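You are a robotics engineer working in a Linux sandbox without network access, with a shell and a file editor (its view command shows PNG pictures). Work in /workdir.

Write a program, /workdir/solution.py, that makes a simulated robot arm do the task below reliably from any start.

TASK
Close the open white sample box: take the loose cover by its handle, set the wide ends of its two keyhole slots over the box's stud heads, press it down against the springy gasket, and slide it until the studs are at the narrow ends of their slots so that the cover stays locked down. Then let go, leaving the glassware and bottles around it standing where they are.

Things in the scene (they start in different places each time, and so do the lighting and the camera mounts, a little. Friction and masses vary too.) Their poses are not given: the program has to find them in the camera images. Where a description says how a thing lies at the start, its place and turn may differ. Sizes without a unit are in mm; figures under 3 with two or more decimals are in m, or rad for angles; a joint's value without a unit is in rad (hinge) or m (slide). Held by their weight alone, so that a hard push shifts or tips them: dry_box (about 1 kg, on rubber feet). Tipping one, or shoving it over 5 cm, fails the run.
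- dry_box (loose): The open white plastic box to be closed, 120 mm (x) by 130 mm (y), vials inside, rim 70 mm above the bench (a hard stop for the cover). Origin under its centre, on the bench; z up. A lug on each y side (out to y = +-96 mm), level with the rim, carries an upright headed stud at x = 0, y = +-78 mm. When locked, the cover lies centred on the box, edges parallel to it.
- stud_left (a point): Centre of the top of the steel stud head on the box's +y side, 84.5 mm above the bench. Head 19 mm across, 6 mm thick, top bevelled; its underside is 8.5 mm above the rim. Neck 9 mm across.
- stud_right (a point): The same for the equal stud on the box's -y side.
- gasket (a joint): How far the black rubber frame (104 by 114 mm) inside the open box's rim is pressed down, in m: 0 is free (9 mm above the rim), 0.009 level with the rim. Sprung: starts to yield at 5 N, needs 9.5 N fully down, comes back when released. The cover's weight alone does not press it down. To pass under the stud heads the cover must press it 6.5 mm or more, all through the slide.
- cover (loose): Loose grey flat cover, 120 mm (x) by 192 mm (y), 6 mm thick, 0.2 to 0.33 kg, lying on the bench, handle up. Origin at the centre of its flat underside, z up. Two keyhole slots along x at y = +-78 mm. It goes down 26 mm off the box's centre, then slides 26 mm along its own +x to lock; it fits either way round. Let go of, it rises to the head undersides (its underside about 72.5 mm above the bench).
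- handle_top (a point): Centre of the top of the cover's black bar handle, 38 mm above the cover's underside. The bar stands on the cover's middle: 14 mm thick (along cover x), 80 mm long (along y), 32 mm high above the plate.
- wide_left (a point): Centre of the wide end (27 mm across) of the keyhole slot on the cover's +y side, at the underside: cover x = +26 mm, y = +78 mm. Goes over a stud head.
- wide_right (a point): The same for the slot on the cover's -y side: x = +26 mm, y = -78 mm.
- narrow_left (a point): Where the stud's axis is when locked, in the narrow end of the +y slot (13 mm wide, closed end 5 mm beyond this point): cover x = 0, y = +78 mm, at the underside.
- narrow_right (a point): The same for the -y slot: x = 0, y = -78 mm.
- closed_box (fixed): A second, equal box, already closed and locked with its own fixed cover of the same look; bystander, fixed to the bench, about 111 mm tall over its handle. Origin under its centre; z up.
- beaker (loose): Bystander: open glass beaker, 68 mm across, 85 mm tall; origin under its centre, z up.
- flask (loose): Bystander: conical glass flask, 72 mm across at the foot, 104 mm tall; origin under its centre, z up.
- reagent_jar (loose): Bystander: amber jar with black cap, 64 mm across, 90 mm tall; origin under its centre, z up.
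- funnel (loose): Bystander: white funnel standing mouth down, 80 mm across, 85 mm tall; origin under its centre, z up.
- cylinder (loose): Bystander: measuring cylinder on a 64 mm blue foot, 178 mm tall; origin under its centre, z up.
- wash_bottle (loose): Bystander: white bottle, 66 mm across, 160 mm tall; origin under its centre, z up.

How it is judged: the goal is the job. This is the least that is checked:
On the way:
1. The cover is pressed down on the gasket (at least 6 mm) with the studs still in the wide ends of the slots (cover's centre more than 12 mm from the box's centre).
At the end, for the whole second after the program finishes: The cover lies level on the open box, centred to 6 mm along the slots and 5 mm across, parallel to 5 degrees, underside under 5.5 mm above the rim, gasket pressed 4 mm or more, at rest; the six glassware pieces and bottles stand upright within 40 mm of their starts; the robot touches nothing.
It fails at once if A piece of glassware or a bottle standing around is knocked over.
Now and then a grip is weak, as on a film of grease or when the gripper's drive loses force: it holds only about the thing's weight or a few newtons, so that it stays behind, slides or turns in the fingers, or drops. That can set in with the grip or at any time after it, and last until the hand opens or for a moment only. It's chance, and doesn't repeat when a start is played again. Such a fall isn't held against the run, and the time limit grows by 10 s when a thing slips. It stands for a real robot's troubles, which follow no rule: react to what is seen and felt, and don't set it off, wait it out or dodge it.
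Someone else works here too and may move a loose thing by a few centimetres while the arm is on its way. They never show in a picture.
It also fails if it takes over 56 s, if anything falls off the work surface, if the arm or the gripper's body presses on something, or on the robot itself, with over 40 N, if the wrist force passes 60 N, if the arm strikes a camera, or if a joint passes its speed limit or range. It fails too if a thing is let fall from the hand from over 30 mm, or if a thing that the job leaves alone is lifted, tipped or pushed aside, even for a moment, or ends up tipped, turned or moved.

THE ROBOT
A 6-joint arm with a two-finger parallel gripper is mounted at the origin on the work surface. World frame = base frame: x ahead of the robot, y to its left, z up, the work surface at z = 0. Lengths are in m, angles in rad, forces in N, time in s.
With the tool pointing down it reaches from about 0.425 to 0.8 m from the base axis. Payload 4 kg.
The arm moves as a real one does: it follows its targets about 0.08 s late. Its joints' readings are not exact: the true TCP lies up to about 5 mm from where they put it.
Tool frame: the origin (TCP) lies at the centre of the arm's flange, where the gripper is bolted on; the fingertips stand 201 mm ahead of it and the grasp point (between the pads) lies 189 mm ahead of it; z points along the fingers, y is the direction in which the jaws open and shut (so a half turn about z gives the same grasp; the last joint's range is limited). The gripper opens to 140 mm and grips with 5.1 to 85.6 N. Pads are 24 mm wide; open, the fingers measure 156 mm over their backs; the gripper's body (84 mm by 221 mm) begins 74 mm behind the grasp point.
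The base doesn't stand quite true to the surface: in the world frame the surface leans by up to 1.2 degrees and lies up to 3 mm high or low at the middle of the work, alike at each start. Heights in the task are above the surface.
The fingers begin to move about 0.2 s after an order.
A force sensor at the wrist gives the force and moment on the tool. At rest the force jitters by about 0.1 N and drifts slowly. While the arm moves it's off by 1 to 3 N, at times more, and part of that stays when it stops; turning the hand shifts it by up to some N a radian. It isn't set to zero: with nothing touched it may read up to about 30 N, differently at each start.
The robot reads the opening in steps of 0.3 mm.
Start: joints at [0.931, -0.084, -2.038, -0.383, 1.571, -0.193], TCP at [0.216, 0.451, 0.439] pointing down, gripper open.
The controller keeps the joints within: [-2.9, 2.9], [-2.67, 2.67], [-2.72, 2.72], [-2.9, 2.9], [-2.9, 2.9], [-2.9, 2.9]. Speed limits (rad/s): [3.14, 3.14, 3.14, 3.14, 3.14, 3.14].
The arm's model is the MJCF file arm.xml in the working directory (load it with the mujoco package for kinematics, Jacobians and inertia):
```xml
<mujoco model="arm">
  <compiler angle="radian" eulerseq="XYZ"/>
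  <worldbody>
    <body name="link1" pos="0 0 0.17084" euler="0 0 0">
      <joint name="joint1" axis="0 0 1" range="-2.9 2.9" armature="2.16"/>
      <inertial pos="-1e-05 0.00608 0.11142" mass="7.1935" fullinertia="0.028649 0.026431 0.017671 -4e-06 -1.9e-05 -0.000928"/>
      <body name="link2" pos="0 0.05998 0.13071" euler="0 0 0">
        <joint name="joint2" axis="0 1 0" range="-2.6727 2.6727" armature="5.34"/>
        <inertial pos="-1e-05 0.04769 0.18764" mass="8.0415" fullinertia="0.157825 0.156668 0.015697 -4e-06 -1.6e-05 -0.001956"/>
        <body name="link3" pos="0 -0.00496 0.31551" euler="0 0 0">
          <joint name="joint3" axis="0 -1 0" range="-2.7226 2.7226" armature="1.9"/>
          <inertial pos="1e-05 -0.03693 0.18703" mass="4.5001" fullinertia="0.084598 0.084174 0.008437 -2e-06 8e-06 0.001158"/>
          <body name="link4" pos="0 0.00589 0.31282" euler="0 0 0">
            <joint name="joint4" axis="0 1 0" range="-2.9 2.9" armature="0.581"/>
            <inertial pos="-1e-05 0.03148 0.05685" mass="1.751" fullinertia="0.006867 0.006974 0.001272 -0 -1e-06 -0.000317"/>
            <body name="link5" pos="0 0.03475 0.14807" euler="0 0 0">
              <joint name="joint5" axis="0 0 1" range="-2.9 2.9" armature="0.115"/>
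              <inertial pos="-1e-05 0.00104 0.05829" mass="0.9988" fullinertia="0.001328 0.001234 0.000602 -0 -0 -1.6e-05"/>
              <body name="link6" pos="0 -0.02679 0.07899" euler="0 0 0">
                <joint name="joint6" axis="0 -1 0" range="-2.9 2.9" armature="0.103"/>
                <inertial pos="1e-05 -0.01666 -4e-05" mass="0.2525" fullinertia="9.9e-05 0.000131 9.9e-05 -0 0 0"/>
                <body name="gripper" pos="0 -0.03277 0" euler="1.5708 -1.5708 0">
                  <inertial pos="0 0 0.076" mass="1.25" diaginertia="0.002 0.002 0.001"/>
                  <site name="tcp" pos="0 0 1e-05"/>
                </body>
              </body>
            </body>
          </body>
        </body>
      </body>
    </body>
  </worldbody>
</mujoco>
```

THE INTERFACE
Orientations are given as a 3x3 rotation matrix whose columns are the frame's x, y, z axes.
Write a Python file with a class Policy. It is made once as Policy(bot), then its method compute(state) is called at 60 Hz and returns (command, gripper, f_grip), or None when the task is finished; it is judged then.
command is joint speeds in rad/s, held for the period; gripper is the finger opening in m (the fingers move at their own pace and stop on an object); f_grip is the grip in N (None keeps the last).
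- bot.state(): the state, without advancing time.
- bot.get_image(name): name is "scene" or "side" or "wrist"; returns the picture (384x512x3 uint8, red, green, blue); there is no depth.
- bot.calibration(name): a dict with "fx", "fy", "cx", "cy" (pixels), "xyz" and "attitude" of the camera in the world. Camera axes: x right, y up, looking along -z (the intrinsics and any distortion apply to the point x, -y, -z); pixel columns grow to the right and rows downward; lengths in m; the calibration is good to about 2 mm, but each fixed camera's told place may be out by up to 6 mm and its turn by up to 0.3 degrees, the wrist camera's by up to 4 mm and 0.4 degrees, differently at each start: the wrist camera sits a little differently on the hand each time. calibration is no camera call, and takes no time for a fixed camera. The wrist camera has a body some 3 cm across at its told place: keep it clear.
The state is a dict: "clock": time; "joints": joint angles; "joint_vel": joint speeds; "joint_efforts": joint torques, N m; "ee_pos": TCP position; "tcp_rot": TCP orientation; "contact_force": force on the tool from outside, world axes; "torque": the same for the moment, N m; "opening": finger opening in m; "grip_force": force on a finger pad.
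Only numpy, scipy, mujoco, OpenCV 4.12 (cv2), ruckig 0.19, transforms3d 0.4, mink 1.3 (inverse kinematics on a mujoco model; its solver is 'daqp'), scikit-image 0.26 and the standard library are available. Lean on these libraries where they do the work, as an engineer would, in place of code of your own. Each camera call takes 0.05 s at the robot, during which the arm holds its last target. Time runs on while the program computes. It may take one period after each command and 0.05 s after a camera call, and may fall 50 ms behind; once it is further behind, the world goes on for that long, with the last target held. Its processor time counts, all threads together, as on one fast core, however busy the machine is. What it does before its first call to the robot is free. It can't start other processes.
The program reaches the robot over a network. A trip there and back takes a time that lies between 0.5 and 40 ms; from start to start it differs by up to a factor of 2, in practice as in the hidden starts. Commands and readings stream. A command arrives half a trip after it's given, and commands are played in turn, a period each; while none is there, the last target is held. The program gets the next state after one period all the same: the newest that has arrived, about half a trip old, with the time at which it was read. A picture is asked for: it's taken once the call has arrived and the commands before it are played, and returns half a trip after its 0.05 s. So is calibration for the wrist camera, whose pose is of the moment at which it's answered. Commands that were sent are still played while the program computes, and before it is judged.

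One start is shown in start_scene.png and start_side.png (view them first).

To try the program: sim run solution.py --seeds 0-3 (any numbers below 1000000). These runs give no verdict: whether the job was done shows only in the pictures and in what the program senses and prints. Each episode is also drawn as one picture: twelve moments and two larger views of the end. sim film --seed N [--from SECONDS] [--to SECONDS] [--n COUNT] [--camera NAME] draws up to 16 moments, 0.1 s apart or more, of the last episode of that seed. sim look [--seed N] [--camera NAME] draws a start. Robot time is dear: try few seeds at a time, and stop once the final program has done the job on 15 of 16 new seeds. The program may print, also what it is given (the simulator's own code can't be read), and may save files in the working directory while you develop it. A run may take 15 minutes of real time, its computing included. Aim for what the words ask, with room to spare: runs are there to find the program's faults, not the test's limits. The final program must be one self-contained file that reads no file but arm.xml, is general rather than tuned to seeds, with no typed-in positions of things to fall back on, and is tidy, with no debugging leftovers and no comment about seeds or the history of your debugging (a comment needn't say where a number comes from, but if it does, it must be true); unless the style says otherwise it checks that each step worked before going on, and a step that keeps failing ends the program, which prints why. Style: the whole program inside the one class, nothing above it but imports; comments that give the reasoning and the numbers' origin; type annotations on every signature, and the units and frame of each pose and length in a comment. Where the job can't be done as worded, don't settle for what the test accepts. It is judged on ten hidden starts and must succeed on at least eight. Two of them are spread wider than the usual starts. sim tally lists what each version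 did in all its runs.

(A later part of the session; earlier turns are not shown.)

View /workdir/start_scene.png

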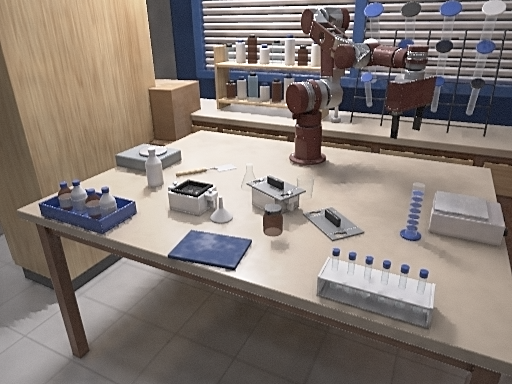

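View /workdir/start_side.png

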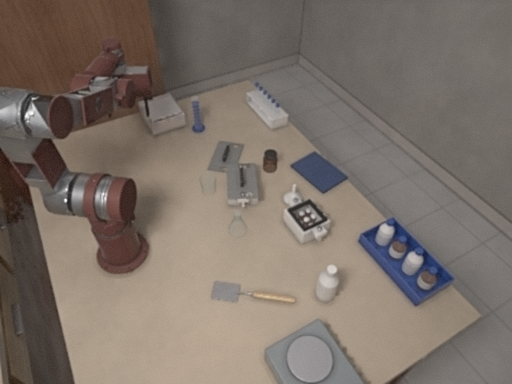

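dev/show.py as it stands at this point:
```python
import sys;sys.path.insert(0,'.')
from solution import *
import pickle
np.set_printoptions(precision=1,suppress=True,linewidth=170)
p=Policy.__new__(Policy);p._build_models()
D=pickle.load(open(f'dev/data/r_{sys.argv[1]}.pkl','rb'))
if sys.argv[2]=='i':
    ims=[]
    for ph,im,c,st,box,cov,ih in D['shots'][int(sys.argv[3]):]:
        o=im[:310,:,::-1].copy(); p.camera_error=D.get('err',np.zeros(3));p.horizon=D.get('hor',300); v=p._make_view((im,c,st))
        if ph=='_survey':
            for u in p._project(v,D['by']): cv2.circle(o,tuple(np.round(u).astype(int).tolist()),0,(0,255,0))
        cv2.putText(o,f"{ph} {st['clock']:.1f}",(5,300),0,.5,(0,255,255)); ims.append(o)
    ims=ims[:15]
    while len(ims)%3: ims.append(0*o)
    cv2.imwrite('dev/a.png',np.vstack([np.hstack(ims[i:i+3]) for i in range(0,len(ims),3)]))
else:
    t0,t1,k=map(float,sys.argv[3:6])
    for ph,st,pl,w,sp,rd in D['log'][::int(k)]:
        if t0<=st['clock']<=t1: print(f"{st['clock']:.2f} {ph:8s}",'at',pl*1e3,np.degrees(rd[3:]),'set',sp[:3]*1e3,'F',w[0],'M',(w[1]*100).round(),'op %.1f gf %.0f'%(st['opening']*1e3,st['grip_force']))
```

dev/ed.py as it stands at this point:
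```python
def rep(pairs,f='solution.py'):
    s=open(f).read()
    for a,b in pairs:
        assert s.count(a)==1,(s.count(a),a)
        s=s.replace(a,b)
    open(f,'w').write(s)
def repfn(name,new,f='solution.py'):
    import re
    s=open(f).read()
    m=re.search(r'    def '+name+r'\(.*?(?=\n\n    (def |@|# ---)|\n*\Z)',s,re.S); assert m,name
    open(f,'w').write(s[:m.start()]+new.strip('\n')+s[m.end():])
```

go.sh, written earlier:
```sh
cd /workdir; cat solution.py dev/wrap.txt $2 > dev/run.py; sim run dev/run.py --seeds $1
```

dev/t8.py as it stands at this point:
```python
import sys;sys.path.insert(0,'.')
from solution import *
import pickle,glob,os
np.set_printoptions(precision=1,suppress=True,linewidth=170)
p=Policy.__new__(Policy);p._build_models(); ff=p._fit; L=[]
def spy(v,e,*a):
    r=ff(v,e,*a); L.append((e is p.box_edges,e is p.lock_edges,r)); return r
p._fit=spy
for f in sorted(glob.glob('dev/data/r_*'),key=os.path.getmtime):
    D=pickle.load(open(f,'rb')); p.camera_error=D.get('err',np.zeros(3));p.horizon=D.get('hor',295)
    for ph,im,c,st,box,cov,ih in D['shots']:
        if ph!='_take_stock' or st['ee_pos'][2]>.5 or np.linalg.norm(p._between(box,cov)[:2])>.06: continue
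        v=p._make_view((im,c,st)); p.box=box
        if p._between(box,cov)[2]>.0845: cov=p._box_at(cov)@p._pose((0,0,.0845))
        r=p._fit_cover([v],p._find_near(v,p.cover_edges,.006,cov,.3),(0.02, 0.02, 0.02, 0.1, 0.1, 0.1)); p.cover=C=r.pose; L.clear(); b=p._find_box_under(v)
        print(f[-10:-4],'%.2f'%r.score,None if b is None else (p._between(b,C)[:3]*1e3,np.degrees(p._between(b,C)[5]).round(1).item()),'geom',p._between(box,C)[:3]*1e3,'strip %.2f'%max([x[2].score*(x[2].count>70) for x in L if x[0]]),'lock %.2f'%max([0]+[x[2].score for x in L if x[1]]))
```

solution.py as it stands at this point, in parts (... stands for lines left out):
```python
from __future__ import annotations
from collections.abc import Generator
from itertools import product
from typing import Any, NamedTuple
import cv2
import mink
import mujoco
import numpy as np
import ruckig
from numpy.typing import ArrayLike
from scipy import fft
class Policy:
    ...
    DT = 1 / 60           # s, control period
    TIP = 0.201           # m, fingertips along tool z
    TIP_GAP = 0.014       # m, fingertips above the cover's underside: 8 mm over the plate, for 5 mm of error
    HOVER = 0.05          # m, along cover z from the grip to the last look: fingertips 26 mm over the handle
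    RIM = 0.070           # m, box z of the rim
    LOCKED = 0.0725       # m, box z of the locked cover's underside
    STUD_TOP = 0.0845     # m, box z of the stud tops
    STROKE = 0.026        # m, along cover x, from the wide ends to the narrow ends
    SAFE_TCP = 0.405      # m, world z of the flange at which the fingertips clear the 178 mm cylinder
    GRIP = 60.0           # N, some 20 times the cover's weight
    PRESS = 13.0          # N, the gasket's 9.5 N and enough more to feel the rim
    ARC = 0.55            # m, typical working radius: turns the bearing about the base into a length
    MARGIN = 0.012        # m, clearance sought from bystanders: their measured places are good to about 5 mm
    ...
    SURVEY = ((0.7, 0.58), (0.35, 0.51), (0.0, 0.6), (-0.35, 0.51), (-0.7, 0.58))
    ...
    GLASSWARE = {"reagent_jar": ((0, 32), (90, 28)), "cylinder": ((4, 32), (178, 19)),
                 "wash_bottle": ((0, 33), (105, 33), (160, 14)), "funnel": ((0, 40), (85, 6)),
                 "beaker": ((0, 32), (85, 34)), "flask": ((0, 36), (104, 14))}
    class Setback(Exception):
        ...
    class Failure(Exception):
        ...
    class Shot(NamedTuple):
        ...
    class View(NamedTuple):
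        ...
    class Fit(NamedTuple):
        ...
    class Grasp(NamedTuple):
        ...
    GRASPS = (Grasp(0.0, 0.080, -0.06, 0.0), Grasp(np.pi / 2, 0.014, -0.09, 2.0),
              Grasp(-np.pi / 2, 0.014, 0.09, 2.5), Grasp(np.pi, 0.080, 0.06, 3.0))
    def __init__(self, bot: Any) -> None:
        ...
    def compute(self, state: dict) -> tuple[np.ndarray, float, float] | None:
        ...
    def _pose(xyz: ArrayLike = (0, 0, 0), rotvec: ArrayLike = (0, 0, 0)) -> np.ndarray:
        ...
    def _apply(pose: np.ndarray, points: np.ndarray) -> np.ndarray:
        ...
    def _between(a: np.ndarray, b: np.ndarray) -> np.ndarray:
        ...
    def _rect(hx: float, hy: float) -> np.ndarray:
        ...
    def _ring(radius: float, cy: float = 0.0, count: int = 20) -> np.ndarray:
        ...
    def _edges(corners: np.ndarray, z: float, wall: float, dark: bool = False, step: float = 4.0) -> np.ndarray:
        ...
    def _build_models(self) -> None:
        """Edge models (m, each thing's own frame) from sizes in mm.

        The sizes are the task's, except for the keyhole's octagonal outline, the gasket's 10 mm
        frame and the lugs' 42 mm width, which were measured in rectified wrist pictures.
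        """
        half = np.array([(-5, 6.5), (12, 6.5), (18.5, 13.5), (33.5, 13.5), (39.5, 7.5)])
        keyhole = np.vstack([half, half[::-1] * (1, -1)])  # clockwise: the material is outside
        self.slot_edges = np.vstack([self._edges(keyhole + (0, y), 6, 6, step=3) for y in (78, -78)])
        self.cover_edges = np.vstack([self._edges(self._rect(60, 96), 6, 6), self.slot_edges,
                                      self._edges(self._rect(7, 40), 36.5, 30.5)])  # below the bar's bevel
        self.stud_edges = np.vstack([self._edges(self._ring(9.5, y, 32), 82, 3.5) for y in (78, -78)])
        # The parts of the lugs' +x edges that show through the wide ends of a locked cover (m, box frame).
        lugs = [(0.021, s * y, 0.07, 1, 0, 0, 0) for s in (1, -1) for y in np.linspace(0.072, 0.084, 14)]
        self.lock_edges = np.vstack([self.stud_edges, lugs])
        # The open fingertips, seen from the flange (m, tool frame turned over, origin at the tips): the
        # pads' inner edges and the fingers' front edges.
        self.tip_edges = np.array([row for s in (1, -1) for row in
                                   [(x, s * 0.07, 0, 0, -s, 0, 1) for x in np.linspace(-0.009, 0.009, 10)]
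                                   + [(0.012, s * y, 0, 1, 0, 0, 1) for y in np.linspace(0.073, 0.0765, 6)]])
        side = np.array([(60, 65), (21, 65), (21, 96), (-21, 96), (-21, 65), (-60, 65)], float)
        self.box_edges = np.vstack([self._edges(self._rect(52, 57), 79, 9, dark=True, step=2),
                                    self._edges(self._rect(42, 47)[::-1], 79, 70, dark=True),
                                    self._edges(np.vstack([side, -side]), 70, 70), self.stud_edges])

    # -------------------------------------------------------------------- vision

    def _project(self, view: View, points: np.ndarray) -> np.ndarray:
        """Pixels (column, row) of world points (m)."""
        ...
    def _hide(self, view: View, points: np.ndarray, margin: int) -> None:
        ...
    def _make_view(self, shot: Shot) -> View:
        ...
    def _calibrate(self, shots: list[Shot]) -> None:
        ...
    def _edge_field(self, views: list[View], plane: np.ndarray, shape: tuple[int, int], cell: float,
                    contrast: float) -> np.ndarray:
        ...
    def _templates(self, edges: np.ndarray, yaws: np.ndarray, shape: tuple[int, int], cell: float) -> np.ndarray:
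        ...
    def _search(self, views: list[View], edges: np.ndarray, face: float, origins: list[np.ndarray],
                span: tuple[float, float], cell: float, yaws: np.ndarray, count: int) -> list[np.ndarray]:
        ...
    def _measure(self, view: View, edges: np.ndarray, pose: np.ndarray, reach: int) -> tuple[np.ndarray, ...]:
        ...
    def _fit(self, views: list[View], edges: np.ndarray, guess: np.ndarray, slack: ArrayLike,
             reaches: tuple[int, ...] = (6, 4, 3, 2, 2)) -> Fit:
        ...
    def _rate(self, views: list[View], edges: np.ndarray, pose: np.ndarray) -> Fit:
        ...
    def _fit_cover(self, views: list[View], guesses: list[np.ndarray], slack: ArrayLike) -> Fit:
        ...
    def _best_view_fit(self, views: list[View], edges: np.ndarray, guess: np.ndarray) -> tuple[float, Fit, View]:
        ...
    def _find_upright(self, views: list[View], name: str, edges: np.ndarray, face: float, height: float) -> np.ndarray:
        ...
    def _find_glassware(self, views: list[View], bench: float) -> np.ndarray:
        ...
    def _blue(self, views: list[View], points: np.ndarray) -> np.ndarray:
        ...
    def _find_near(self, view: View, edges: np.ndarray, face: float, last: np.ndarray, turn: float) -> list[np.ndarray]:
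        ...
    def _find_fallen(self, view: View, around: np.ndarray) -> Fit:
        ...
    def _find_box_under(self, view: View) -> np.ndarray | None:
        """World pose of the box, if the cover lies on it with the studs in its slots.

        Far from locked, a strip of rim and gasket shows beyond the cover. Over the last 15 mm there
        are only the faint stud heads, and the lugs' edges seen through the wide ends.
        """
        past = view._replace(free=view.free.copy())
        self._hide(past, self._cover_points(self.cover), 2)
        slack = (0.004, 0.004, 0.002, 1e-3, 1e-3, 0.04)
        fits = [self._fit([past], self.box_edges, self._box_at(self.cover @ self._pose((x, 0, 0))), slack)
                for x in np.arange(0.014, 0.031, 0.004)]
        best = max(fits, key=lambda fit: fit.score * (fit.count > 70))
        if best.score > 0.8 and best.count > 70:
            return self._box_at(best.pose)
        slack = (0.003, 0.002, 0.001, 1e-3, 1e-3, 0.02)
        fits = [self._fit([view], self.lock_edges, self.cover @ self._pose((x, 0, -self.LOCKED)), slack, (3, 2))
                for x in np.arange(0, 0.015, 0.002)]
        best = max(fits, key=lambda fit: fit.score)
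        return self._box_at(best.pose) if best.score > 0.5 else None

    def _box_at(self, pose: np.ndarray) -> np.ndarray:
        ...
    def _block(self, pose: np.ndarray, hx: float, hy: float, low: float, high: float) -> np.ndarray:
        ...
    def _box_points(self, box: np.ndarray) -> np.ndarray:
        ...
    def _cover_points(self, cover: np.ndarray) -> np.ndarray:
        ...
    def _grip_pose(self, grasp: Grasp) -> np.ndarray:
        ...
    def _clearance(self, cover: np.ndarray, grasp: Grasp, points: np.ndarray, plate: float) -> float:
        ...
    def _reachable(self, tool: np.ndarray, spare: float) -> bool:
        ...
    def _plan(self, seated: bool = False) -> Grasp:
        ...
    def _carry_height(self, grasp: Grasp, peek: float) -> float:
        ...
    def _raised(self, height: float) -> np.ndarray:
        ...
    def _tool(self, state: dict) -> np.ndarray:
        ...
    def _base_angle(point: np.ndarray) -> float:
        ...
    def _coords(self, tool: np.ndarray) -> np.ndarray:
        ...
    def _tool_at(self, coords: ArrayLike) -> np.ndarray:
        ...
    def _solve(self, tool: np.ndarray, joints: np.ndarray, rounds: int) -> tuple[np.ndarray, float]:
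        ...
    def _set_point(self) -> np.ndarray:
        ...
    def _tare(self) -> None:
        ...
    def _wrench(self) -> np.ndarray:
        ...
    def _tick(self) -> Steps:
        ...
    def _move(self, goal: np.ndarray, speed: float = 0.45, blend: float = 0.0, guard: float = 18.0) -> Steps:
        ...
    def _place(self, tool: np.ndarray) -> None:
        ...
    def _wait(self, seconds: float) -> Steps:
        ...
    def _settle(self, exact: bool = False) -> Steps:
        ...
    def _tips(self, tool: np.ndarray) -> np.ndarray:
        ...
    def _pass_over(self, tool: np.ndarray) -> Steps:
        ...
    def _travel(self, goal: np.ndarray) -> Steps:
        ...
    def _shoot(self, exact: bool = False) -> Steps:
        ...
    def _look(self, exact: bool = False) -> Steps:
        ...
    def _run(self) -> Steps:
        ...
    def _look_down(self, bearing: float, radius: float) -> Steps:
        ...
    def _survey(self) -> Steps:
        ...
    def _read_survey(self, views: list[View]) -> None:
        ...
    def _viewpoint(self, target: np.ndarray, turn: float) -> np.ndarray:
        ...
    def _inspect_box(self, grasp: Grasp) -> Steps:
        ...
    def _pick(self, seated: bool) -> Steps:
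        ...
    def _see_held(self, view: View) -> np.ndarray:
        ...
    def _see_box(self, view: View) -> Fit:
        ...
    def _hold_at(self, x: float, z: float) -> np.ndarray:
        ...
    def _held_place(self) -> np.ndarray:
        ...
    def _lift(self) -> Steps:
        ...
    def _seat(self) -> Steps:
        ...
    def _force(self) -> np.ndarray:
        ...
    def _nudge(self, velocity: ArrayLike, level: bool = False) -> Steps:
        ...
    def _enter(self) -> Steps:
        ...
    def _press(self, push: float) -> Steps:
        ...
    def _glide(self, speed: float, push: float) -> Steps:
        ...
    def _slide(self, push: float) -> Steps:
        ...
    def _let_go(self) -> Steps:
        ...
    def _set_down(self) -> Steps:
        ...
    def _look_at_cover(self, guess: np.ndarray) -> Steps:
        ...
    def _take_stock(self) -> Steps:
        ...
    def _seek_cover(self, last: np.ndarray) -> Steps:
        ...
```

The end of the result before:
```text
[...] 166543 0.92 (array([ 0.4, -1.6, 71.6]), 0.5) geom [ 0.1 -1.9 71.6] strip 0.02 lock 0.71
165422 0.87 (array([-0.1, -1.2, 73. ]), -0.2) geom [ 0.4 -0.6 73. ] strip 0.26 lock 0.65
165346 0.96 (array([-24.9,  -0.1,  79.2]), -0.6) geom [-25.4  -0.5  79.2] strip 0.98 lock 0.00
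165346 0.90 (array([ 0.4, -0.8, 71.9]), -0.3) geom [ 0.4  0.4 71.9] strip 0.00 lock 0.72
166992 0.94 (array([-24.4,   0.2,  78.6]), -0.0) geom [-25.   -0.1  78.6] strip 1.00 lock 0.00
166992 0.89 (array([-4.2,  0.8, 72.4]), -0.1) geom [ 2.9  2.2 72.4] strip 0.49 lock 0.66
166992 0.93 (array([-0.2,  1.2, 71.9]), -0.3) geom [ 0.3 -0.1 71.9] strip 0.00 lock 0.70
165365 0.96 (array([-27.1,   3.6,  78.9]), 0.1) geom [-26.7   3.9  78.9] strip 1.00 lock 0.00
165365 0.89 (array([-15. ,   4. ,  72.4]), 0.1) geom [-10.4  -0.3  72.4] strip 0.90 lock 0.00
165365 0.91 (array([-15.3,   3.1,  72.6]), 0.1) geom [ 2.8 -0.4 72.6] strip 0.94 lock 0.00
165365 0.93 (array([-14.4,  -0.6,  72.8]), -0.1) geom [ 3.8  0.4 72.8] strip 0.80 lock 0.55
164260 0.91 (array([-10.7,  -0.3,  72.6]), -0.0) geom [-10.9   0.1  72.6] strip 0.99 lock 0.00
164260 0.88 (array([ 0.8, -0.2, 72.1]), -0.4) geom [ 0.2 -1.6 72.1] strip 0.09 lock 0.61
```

```bash
cd /workdir; sed -i 's/if best.score > 0.8 and best.count > 70:/if best.score > 0.7 and best.count > 70:/' solution.py
cat > dev/f7.txt <<'E'

_W=Policy
class Policy(_W):
    m=0
    def _slide(s,push):
        if not s.m: s.m=1; s.box=s.box@s._pose((0,.0055,0)); s.say('INJECT sideways')
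        yield from super()._slide(push)
E
sh dev/go.sh 20 dev/f6.txt; sh dev/go.sh 22-23 dev/f7.txt
```

```text
seed 20: ran (38.35 s, 1.63 s of it while the program computed)
  peaks (forces smoothed over 0.04 s; joint_speed as a share of its limit): {'wrist_N': 18.98, 'joint_speed': 0.61}; upsets: ['cover was moved 26 mm at 12.8 s']
  printed:
    [7.1] cal [-0.2 -1.2 -2.3] 296
    [7.1] plan 0.0 box [490.  244.2  -4.8] yaw 0.7 n [0.44, 0.07] cover [ 523.2 -261.2  -10.2] yaw -133.0 n [0.73, -0.04]
    [11.6] plan 0.0 box [490.6 242.6  -8.1] yaw 0.8 n [1.62, 0.76] cover [ 523.2 -261.2  -10.2] yaw -133.0 n [0.73, -0.04]
    [15.0] plan 0.0 box [490.6 242.6  -8.1] yaw 0.8 n [1.62, 0.76] cover [ 504.1 -248.4   -6. ] yaw -133.1 n [0.79, 0.11]
    [18.4] held [ 0.7 -0.6  0.3] [-0.1 -0.5  0. ] dz 0.3 sc 0.91
    [18.4] height 0.14
    [21.1] INJECT drop [  3.  -51.1 140.5]
    21.4 s: the handle slipped out of the fingers
    [23.7] under [-27.2   3.7  79. ] cover in box [-26.9   4.   79. ] [ 0.7  0.4 -0.3]
    [23.7] plan 0.0 box [491.  242.9  -8.1] yaw 0.7 n [1.62, 0.76] cover [466.  247.3  71.6] yaw 0.5 n [2.06, 0.11]
    [27.4] held [ 1.  -0.3  1.1] [ 0.  -0.1  0.1] dz 0.7 sc 0.88
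    [27.4] height 0.11
    [28.3] held [ 1.  -0.3  1.1] [-0.  -0.1  0.1] dz 0.0 sc 0.91
    [28.3] seebox [ 0.1 -0.2  0.7] [ 0.  -0.   0.1] 1.00 117
    [29.3] held [ 1.  -0.3  1.1] [-0.  -0.3  0.1] dz -0.0 sc 0.88
    [29.3] seebox [ 0.3 -0.1  0.4] [-0. -0.  0.] 1.00 117
    [37.0] under [ 0.7 -1.5 71.3] cover in box [-0.   0.1 71.3] [0.6 0.6 0. ]
    37.0 s: locked, studs -0.7 mm from the narrow ends
    [37.0] tag 165365
seed 20 drawn, picture: /workdir/pics/film_34_20.png
1 run
seed 22: ran (30.44 s, 1.05 s of it while the program computed)
  peaks (forces smoothed over 0.04 s; joint_speed as a share of its limit): {'wrist_N': 17.66, 'joint_speed': 0.61}
  printed:
    [7.1] cal [-1.3 -0.7  0.8] 297
    [7.1] plan 0.0 box [ 608.1 -280.    -3.2] yaw 7.0 n [-0.02, 0.04] cover [580.9 316.8 -13.6] yaw -179.8 n [0.78, 0.25]
    [10.0] plan 0.0 box [ 606.6 -281.6   -5.9] yaw 6.9 n [1.07, 0.13] cover [580.9 316.8 -13.6] yaw -179.8 n [0.78, 0.25]
    [16.0] held [-0.8 -0.4  1.3] [-0.1  0.6  0. ] dz 1.1 sc 0.96
    [16.0] height 0.14
    [19.4] held [-0.6 -0.4  1. ] [-0.1 -0.4  0.1] dz -0.3 sc 0.90
    [19.4] seebox [-0.3  0.3 -0.1] [ 0. -0. -0.] 0.97 141
    [20.6] held [-0.6 -0.4  0.9] [-0.2 -0.6  0.2] dz -0.1 sc 0.88
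    [20.6] seebox [-0.3 -0.4  0.3] [ 0. -0. -0.] 0.92 141
    [23.1] INJECT sideways
    [29.1] under [-0.  -0.6 71.5] cover in box [ 3.6  2.2 71.5] [ 0.3  0.6 -0.3]
    29.1 s: locked, studs 0.0 mm from the narrow ends
    [29.1] tag 165371
seed 23: ran (56.91 s, 1.35 s of it while the program computed)
  peaks (forces smoothed over 0.04 s; joint_speed as a share of its limit): {'wrist_N': 27.49, 'joint_speed': 0.62}; upsets: ['cover was moved 27 mm at 11.7 s']
  printed:
    [7.1] cal [-1.2 -0.7 -3.7] 304
    [7.1] plan 0.0 box [479.7 333.2  -4.8] yaw -17.9 n [0.03, 0.33] cover [529.6 129.1 -12. ] yaw -69.6 n [0.12, 1.49]
    [11.2] plan 0.0 box [478.6 333.7  -8. ] yaw -18.1 n [1.53, 0.51] cover [529.6 129.1 -12. ] yaw -69.6 n [0.12, 1.49]
    [13.9] plan 0.0 box [478.6 333.7  -8. ] yaw -18.1 n [1.53, 0.51] cover [553.2 146.9  -8.2] yaw -69.7 n [0.64, -1.57]
    [17.5] held [ 0.7 -0.4  0.2] [-0.   0.6  0. ] dz 0.8 sc 0.91
    [17.5] height 0.11
    [19.7] held [ 0.8 -0.5  0. ] [-0.1 -0.1  0.1] dz -0.2 sc 0.92
    [19.7] seebox [0.9 0.1 0.3] [-0.  -0.  -0.1] 1.00 117
    [20.6] held [ 0.9 -0.5  0.1] [-0.2 -0.3  0.1] dz 0.1 sc 0.91
    [20.6] seebox [-0.2  0.1  0. ] [-0. -0. -0.] 0.94 141
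    [23.2] INJECT sideways
    24.2 s: the cover jammed while sliding
    [26.6] under [-15.9  -2.5  72.5] cover in box [-16.4  -0.8  72.5] [ 0.3 -0.1  0.3]
    [26.6] plan 1.57 box [481.3 340.7  -7.9] yaw -17.9 n [1.53, 0.51] cover [467.3 343.8  65. ] yaw -17.8 n [1.37, 0.22]
    33.8 s: the cover jammed while sliding
    [36.2] under [-14.   -0.6  71.9] cover in box [-14.9  -0.8  71.9] [ 0.6 -0.9  0.2]
    [36.2] plan 1.57 box [479.9 338.3  -7.9] yaw -17.6 n [1.53, 0.51] cover [468.3 342.7  64.3] yaw -17.8 n [0.47, 0.19]
    43.3 s: the cover jammed while sliding
    [45.8] under [-12.8   0.3  72. ] cover in box [-7.9 -2.  72. ] [ 0.5 -0.6 -0.2]
    [45.8] plan 0.0 box [482.3 333.3  -7.9] yaw -17.8 n [1.53, 0.51] cover [472.2 338.2  64.3] yaw -17.8 n [0.8, 0.21]
    [52.8] tag 164760
    [53.9] tag 164760
    [55.0] tag 164760
    [55.5] under [-0.2 -1.1 72.3] cover in box [ 0.8 -0.3 72.3] [0.6 0.6 0.3]
    55.5 s: locked, studs 0.2 mm from the narrow ends
    [55.5] tag 164760
seed 22 drawn, picture: /workdir/pics/film_36_22.png
seed 23 drawn, picture: /workdir/pics/film_36_23.png
2 run
```

```bash
cd /workdir; python dev/show.py 164760 i 11; python dev/show.py 164760 l 31.5 43.5 8 | grep -v -e take_ -e _pick -e let_go
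```

View /workdir/dev/a.png

```text
31.61 _slide   at [-15.   -0.2  70.5] [-1.2  0.2  0.1] set [-15.5  -0.9  68.5] F [-9.7 -9.4 12.6] M [ -6. -24.  -6.] op 13.8 gf 60
31.74 _slide   at [-15.1  -0.2  70.4] [-1.1  0.2  0.1] set [-17.1  -1.3  68.6] F [-4.4 -5.5  9.3] M [ -0. -19.  -1.] op 13.8 gf 60
31.88 _slide   at [-15.2  -0.3  71. ] [-1.1  0.   0.1] set [-18.7  -1.3  68.3] F [ 1.6 -1.2  5.7] M [ -3. -11.   6.] op 13.8 gf 60
32.01 _slide   at [-15.3  -0.3  71.5] [-1.  -0.1  0. ] set [-20.3  -1.2  68. ] F [ 4.4 -0.3  6.3] M [-3. -4. 10.] op 13.8 gf 60
32.14 _slide   at [-16.   -0.3  71.7] [-1.  -0.2 -0. ] set [-21.9  -1.1  67.7] F [ 5.8 -0.1  6.8] M [-14.  10.   7.] op 13.8 gf 60
32.27 _slide   at [-17.6  -0.3  71.4] [-1.  -0.2 -0. ] set [-23.5  -1.   67.4] F [ 5.4 -0.4  6.4] M [-7.  0.  6.] op 13.8 gf 60
32.41 _slide   at [-19.1  -0.2  71.2] [-1.  -0.2 -0. ] set [-25.1  -1.   67.2] F [ 5.4 -0.7  6.1] M [-4. -1.  5.] op 13.8 gf 60
32.54 _slide   at [-20.7  -0.2  71. ] [-1.  -0.3 -0. ] set [-26.7  -0.9  66.9] F [ 5.3 -0.8  6.6] M [-1. -5.  6.] op 13.8 gf 60
32.67 _slide   at [-22.2  -0.1  70.8] [-1.  -0.3 -0. ] set [-27.4  -0.9  66.7] F [ 5.3 -0.9  7.2] M [ 3. -4.  6.] op 13.8 gf 60
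32.81 _slide   at [-22.7  -0.   70.5] [-1.  -0.2 -0. ] set [-25.4  -1.   66.5] F [ 3.2 -1.9  7.2] M [-2.  9.  5.] op 13.8 gf 60
32.94 _slide   at [-22.5   0.3  70.3] [-1.  -0.1  0. ] set [-23.4  -1.4  66.7] F [-5.6 -9.  16.7] M [-15.  21.  -8.] op 13.8 gf 60
33.08 _slide   at [-22.1   0.7  70.3] [-0.9  0.   0.1] set [-21.4  -1.9  67. ] F [-8.  -6.  14.9] M [-30.  -5. -14.] op 13.8 gf 60
33.21 _slide   at [-21.3   1.   70.4] [-0.8  0.2  0.2] set [-19.4  -2.4  67.2] F [-8.  -2.6 11.6] M [-32. -18. -13.] op 13.8 gf 60
33.34 _slide   at [-19.9   1.1  70.4] [-0.8  0.2  0.2] set [-17.4  -2.9  67.2] F [-8.2 -0.7 11.1] M [-35. -23. -17.] op 13.8 gf 60
33.48 _slide   at [-18.1   0.9  70.5] [-0.8  0.2  0.2] set [-15.4  -3.2  67.3] F [-7.7  0.6 10.9] M [-45. -20. -15.] op 13.8 gf 60
33.61 _slide   at [-16.3   0.8  70.5] [-0.8  0.3  0.2] set [-13.4  -3.5  67.3] F [-8.1  0.8 10.8] M [-46. -32. -15.] op 13.8 gf 60
33.74 _slide   at [-15.8   0.9  70.4] [-0.8  0.4  0.3] set [-11.4  -4.   67.7] F [-18.3  -6.7  20.1] M [-45. -30. -24.] op 13.8 gf 60
38.91 _press   at [-12.6   1.7  73.4] [-1.2  0.2 -0.2] set [-12.3   1.4  73.2] F [-0.4  0.1  0.1] M [ -2. -22.  -1.] op 13.8 gf 60
39.04 _press   at [-12.5   1.7  73.5] [-1.2  0.2 -0.2] set [-12.3   1.4  72.5] F [-0.8  0.  -0.4] M [ -1. -18.  -1.] op 13.8 gf 60
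39.17 _press   at [-12.4   1.9  73.4] [-1.2  0.2 -0.2] set [-12.3   1.4  71.9] F [-4.3 -3.8  4.5] M [ -7. -10.  -5.] op 13.8 gf 60
39.31 _press   at [-12.3   2.   73. ] [-1.1  0.2 -0.2] set [-12.3   1.4  71.2] F [-5.8 -4.6  6.4] M [-22. -11.  -8.] op 13.8 gf 60
39.44 _press   at [-12.3   2.5  72.5] [-1.1  0.2 -0.2] set [-12.3   1.4  70.5] F [-2.8 -1.   2. ] M [-5.  4. -5.] op 13.8 gf 24
39.58 _press   at [-12.4   2.4  71.4] [-1.1  0.2 -0.2] set [-12.3   1.4  69.9] F [-1.8  0.5  1.7] M [-8. -9. -4.] op 14.1 gf 17
39.71 _press   at [-12.4   2.2  70.4] [-1.1  0.2 -0.2] set [-12.3   1.4  69.2] F [-1.8  0.6  1.4] M [ -9. -12.  -4.] op 14.1 gf 17
39.84 _press   at [-12.3   2.2  70. ] [-1.1  0.2 -0.2] set [-12.3   1.4  68.5] F [-5.  -2.6  6.2] M [ -6. -22.  -8.] op 13.8 gf 60
39.98 _press   at [-12.3   2.2  69.4] [-1.1  0.2 -0.2] set [-12.3   1.4  67.9] F [-4.9 -2.6  6.6] M [ -8. -16.  -8.] op 13.8 gf 60
40.11 _press   at [-12.3   2.2  68.7] [-1.1  0.2 -0.2] set [-12.3   1.4  67.2] F [-5.1 -2.8  6.9] M [ -9. -16.  -9.] op 13.8 gf 60
40.24 _press   at [-12.3   2.2  68.1] [-1.1  0.2 -0.2] set [-12.3   1.4  66.5] F [-5.3 -2.9  7.1] M [-10. -15. -10.] op 13.8 gf 60
40.38 _slide   at [-12.2   2.3  67.7] [-1.1  0.1 -0.2] set [-12.7   1.2  66. ] F [-8.5 -6.3 12.5] M [-15. -14. -10.] op 13.8 gf 60
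40.51 _slide   at [-12.3   2.2  67.7] [-1.   0.1 -0.2] set [-14.3   0.2  66.1] F [-2.   1.   7.5] M [-17. -14.  -4.] op 13.8 gf 60
40.64 _slide   at [-12.4   2.1  68.8] [-0.9 -0.1 -0.2] set [-15.9  -0.3  65.8] F [2.7 4.6 6.3] M [-26.   2.   0.] op 13.8 gf 60
40.77 _slide   at [-12.9   1.5  69.1] [-0.9 -0.2 -0.2] set [-17.5  -0.7  65.6] F [4.5 4.2 6.5] M [-18.   6.   6.] op 13.8 gf 60
40.91 _slide   at [-13.8   0.7  68.9] [-1.  -0.3 -0.3] set [-19.1  -0.8  65.3] F [5.1 3.4 6.2] M [-15.   1.   7.] op 13.8 gf 60
41.04 _slide   at [-15.    0.2  68.6] [-1.  -0.3 -0.3] set [-20.7  -0.8  65. ] F [6.3 1.8 6.2] M [-0. 17.  6.] op 13.8 gf 60
41.17 _slide   at [-16.2  -0.2  68.3] [-1.1 -0.3 -0.4] set [-22.3  -0.7  64.7] F [6.5 1.4 6.7] M [-9. 15.  3.] op 13.8 gf 60
41.31 _slide   at [-17.5  -0.4  68. ] [-1.1 -0.4 -0.4] set [-23.9  -0.6  64.5] F [6.8 0.2 7.1] M [ 4. 18.  2.] op 13.8 gf 60
41.44 _slide   at [-18.9  -0.4  67.7] [-1.1 -0.4 -0.4] set [-25.5  -0.4  64.3] F [ 6.8 -0.2  7.4] M [ 4. 14.  1.] op 13.8 gf 60
41.58 _slide   at [-20.1  -0.4  67.7] [-1.1 -0.4 -0.4] set [-27.1  -0.3  64.1] F [ 6.9 -0.2  7.9] M [-8. 14.  1.] op 13.8 gf 60
41.71 _slide   at [-21.5  -0.2  67.7] [-1.1 -0.5 -0.4] set [-28.7  -0.3  63.9] F [ 7.  -0.7  8.2] M [ 1. 11.  2.] op 13.8 gf 60
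41.84 _slide   at [-22.8  -0.1  67.7] [-1.1 -0.5 -0.4] set [-27.6  -0.3  63.8] F [ 6.4 -1.3  9.1] M [-6. 12.  0.] op 13.8 gf 60
41.98 _slide   at [-22.6   0.   67.5] [-1.1 -0.4 -0.4] set [-25.6  -0.4  63.9] F [-1.2 -7.8 16.2] M [-12.  46.  -7.] op 13.8 gf 60
42.11 _slide   at [-22.4   0.4  67.5] [-1.1 -0.2 -0.3] set [-23.6  -1.   64.4] F [-5.8 -7.6 17.8] M [-28.  33. -12.] op 13.8 gf 60
42.24 _slide   at [-22.    0.7  67.6] [-1.  -0.1 -0.2] set [-21.6  -1.5  64.8] F [-7.8 -5.  15.9] M [-32.   8. -16.] op 13.8 gf 60
42.38 _slide   at [-21.2   1.   67.6] [-0.9  0.1 -0.1] set [-19.6  -2.   65.1] F [-8.2 -2.4 13.1] M [-22.  -9. -12.] op 13.8 gf 60
42.51 _slide   at [-19.8   1.   67.6] [-0.9  0.1 -0.1] set [-17.6  -2.3  65.2] F [-7.3  0.6 11.6] M [-37.  -8.  -9.] op 13.8 gf 60
42.64 _slide   at [-18.    0.9  67.7] [-0.9  0.2 -0.1] set [-15.6  -2.6  65.2] F [-7.5  0.3 10.5] M [-23. -19.  -9.] op 13.8 gf 60
42.77 _slide   at [-16.1   0.8  67.7] [-0.9  0.2 -0.1] set [-13.6  -2.8  65.2] F [-8.1  0.7 10.5] M [-30. -33.  -7.] op 13.8 gf 60
42.91 _slide   at [-14.2   0.6  67.7] [-0.9  0.2 -0.1] set [-11.6  -3.   65.2] F [-7.7  0.8 10.9] M [-29. -23.  -7.] op 13.8 gf 60
43.04 _slide   at [-12.2   0.4  67.7] [-1.   0.2 -0.1] set [-9.6 -3.2 65.2] F [-7.8  0.5 10.9] M [-22. -24.  -4.] op 13.8 gf 60
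43.17 _slide   at [-10.6   0.4  67.7] [-1.   0.2 -0.1] set [-7.6 -3.3 65.4] F [-11.9  -2.5  15.4] M [-28. -18. -13.] op 13.8 gf 60
43.31 _slide   at [-9.9  0.5 67.7] [-1.   0.3 -0. ] set [-5.6 -3.8 65.8] F [-18.1  -6.   19.8] M [-24. -23. -25.] op 13.8 gf 60
```

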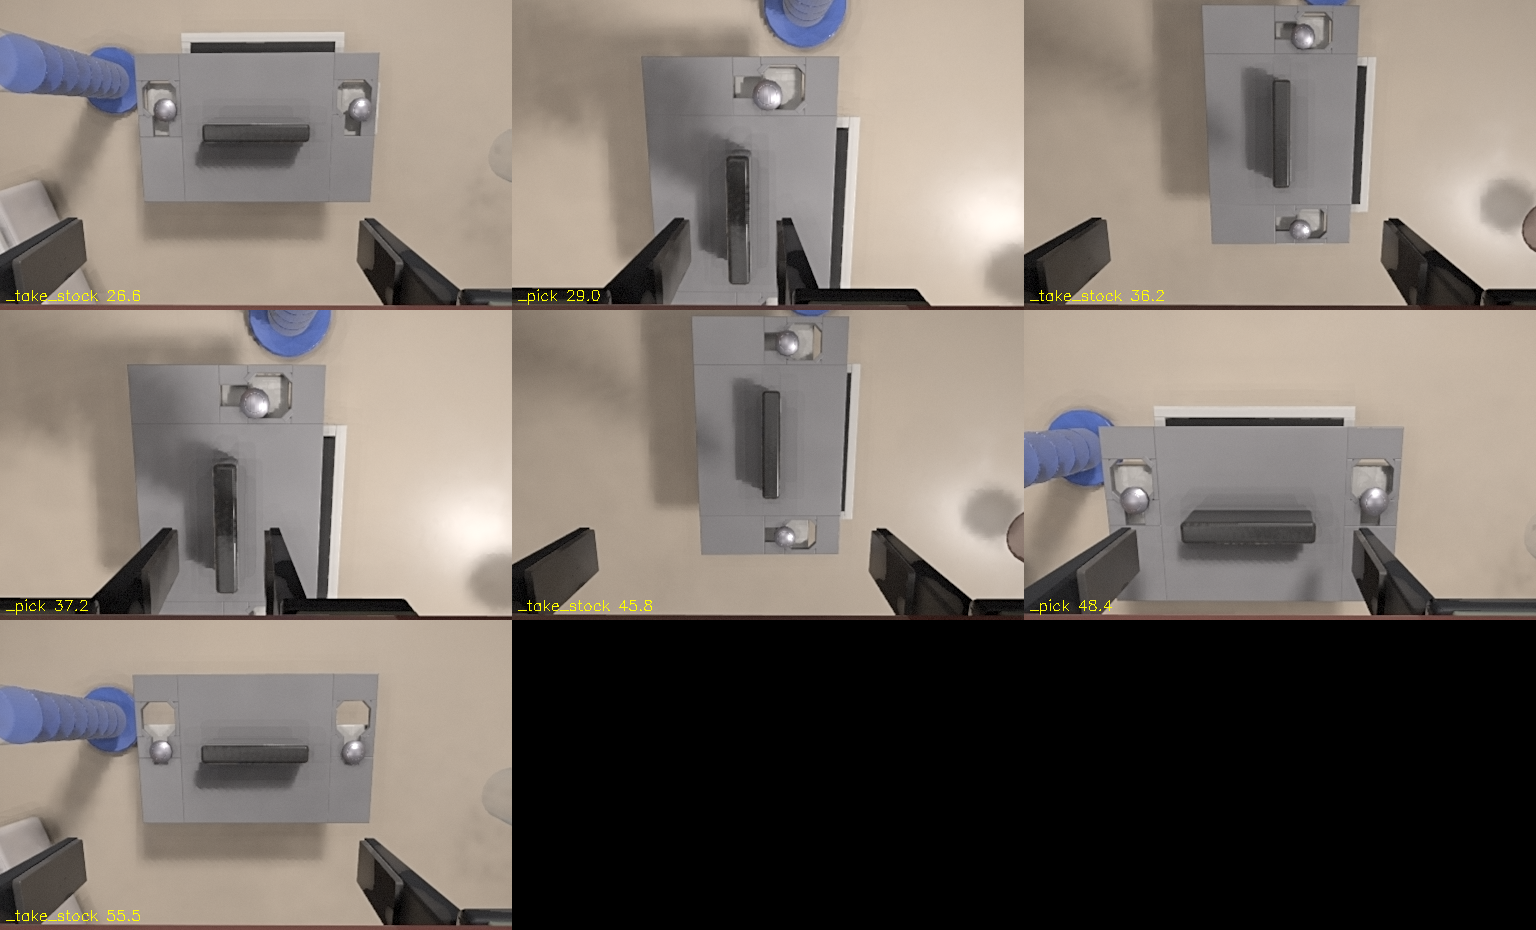

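```bash
cd /workdir; python - <<'E'
import sys;sys.path.insert(0,'dev')
from ed import *
rep([("""        slack = (0.004, 0.004, 0.002, 1e-3, 1e-3, 0.04)
        fits = [self._fit([past], self.box_edges, self._box_at(self.cover @ self._pose((x, 0, 0))), slack)
                for x in np.arange(0.014, 0.031, 0.004)]
        best = max(fits, key=lambda fit: fit.score * (fit.count > 70))
        if best.score > 0.7 and best.count > 70:
""","""        slack = (0.004, 0.004, 0.002, 1e-3, 1e-3, 0.04)
        guesses = [self._box_at(self.cover @ self._pose((x, y, 0)))  # x, y: m, cover frame
                   for x in np.arange(0.012, 0.031, 0.004) for y in (-0.004, 0, 0.004)]
        fits = [self._fit([past], self.strip_edges, guess, slack, (3, 3, 2, 2)) for guess in guesses]
        best = max(fits, key=lambda fit: fit.score * (fit.count > 80))
        if best.score > 0.7 and best.count > 80:
"""),
("""self._edges(np.vstack([side, -side]), 70, 70), self.stud_edges])
""","""self._edges(np.vstack([side, -side]), 70, 70), self.stud_edges])
        # Past a cover only a few mm of the y sides show, so they are sampled densely to count at all.
        dense = np.vstack([self._edges(self._rect(52, 57), 79, 9, dark=True, step=0.5),
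                           self._edges(self._rect(60, 65), 70, 70, step=0.5)])
        self.strip_edges = np.vstack([self.box_edges, dense[(dense[:, 0] > 0.025) & (dense[:, 3] == 0)]])
""")])
E
sed -i 's/e is p.box_edges/e is p.strip_edges/;s/count>70/count>80/' dev/t8.py; python dev/t8.py | tail -26
```

```text
163524 0.93 (array([-2.3, -0.3, 71.4]), -0.2) geom [-2.5 -0.  71.4] strip 0.26 lock 0.61
164868 0.93 (array([-0.3,  0.9, 71.6]), -0.0) geom [ 0.1 -0.5 71.6] strip 0.08 lock 0.72
167429 0.93 (array([-0.3, -0.3, 71.7]), 0.3) geom [ 0.   0.5 71.7] strip 0.05 lock 0.75
164763 0.94 (array([-0.6, -1.1, 71. ]), 0.1) geom [ 0.8  0.2 71. ] strip 0.00 lock 0.64
164443 0.93 (array([ 0.7,  0.9, 71.4]), -0.2) geom [ 0.5  1.1 71.4] strip 0.00 lock 0.68
163602 0.95 (array([ 0.3, -1.5, 71.8]), 0.2) geom [ 0.1 -1.2 71.8] strip 0.05 lock 0.66
166551 0.93 (array([ 0.1,  1.7, 71.3]), -0.1) geom [ 0.1  0.1 71.3] strip 0.02 lock 0.79
164793 0.90 (array([-10.1,   0.7,  72.3]), 0.3) geom [-11.1   1.1  72.3] strip 0.98 lock 0.00
164793 0.91 (array([-0.6,  0.9, 71.8]), 0.2) geom [ 1.4  1.2 71.8] strip 0.00 lock 0.52
164308 0.89 (array([-0.6, -1.9, 71.8]), 0.1) geom [ 0.  -0.1 71.8] strip 0.00 lock 0.62
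166543 0.92 (array([ 0.4, -1.6, 71.6]), 0.5) geom [ 0.1 -1.9 71.6] strip 0.01 lock 0.71
165422 0.87 (array([-0.1, -1.2, 73. ]), -0.2) geom [ 0.4 -0.6 73. ] strip 0.14 lock 0.65
165346 0.96 (array([-24.9,  -0.1,  79.2]), -0.7) geom [-25.4  -0.5  79.2] strip 0.96 lock 0.00
165346 0.90 (array([ 0.4, -0.8, 71.9]), -0.3) geom [ 0.4  0.4 71.9] strip 0.05 lock 0.72
166992 0.94 (array([-24.3,   0.2,  78.6]), -0.0) geom [-25.   -0.1  78.6] strip 1.00 lock 0.00
166992 0.89 (array([-4.2,  0.8, 72.4]), -0.1) geom [ 2.9  2.2 72.4] strip 0.38 lock 0.66
166992 0.93 (array([-0.2,  1.2, 71.9]), -0.3) geom [ 0.3 -0.1 71.9] strip 0.00 lock 0.70
164260 0.91 (array([-10.7,  -0.3,  72.6]), -0.0) geom [-10.9   0.1  72.6] strip 0.96 lock 0.00
164260 0.88 (array([ 0.8, -0.2, 72.1]), -0.4) geom [ 0.2 -1.6 72.1] strip 0.00 lock 0.61
165365 0.95 (array([-27.2,   3.8,  79. ]), -0.2) geom [-26.9   4.   79. ] strip 1.00 lock 0.00
165365 0.94 (array([ 0.7, -1.5, 71.3]), 0.2) geom [-0.   0.1 71.3] strip 0.00 lock 0.70
165371 0.88 (array([-0. , -0.6, 71.5]), -0.2) geom [ 3.6  2.2 71.5] strip 0.02 lock 0.54
164760 0.87 (array([-16.1,   4.8,  72.5]), 0.2) geom [-16.4  -0.8  72.5] strip 0.85 lock 0.00
164760 0.92 (array([-15.4,   4.8,  71.9]), 0.2) geom [-14.9  -0.8  71.9] strip 0.73 lock 0.00
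164760 0.88 (array([-11.3,   1.7,  72. ]), 0.1) geom [-7.9 -2.  72. ] strip 0.74 lock 0.00
164760 0.91 (array([-0.2, -1.1, 72.3]), 0.3) geom [ 0.8 -0.3 72.3] strip 0.00 lock 0.57
```

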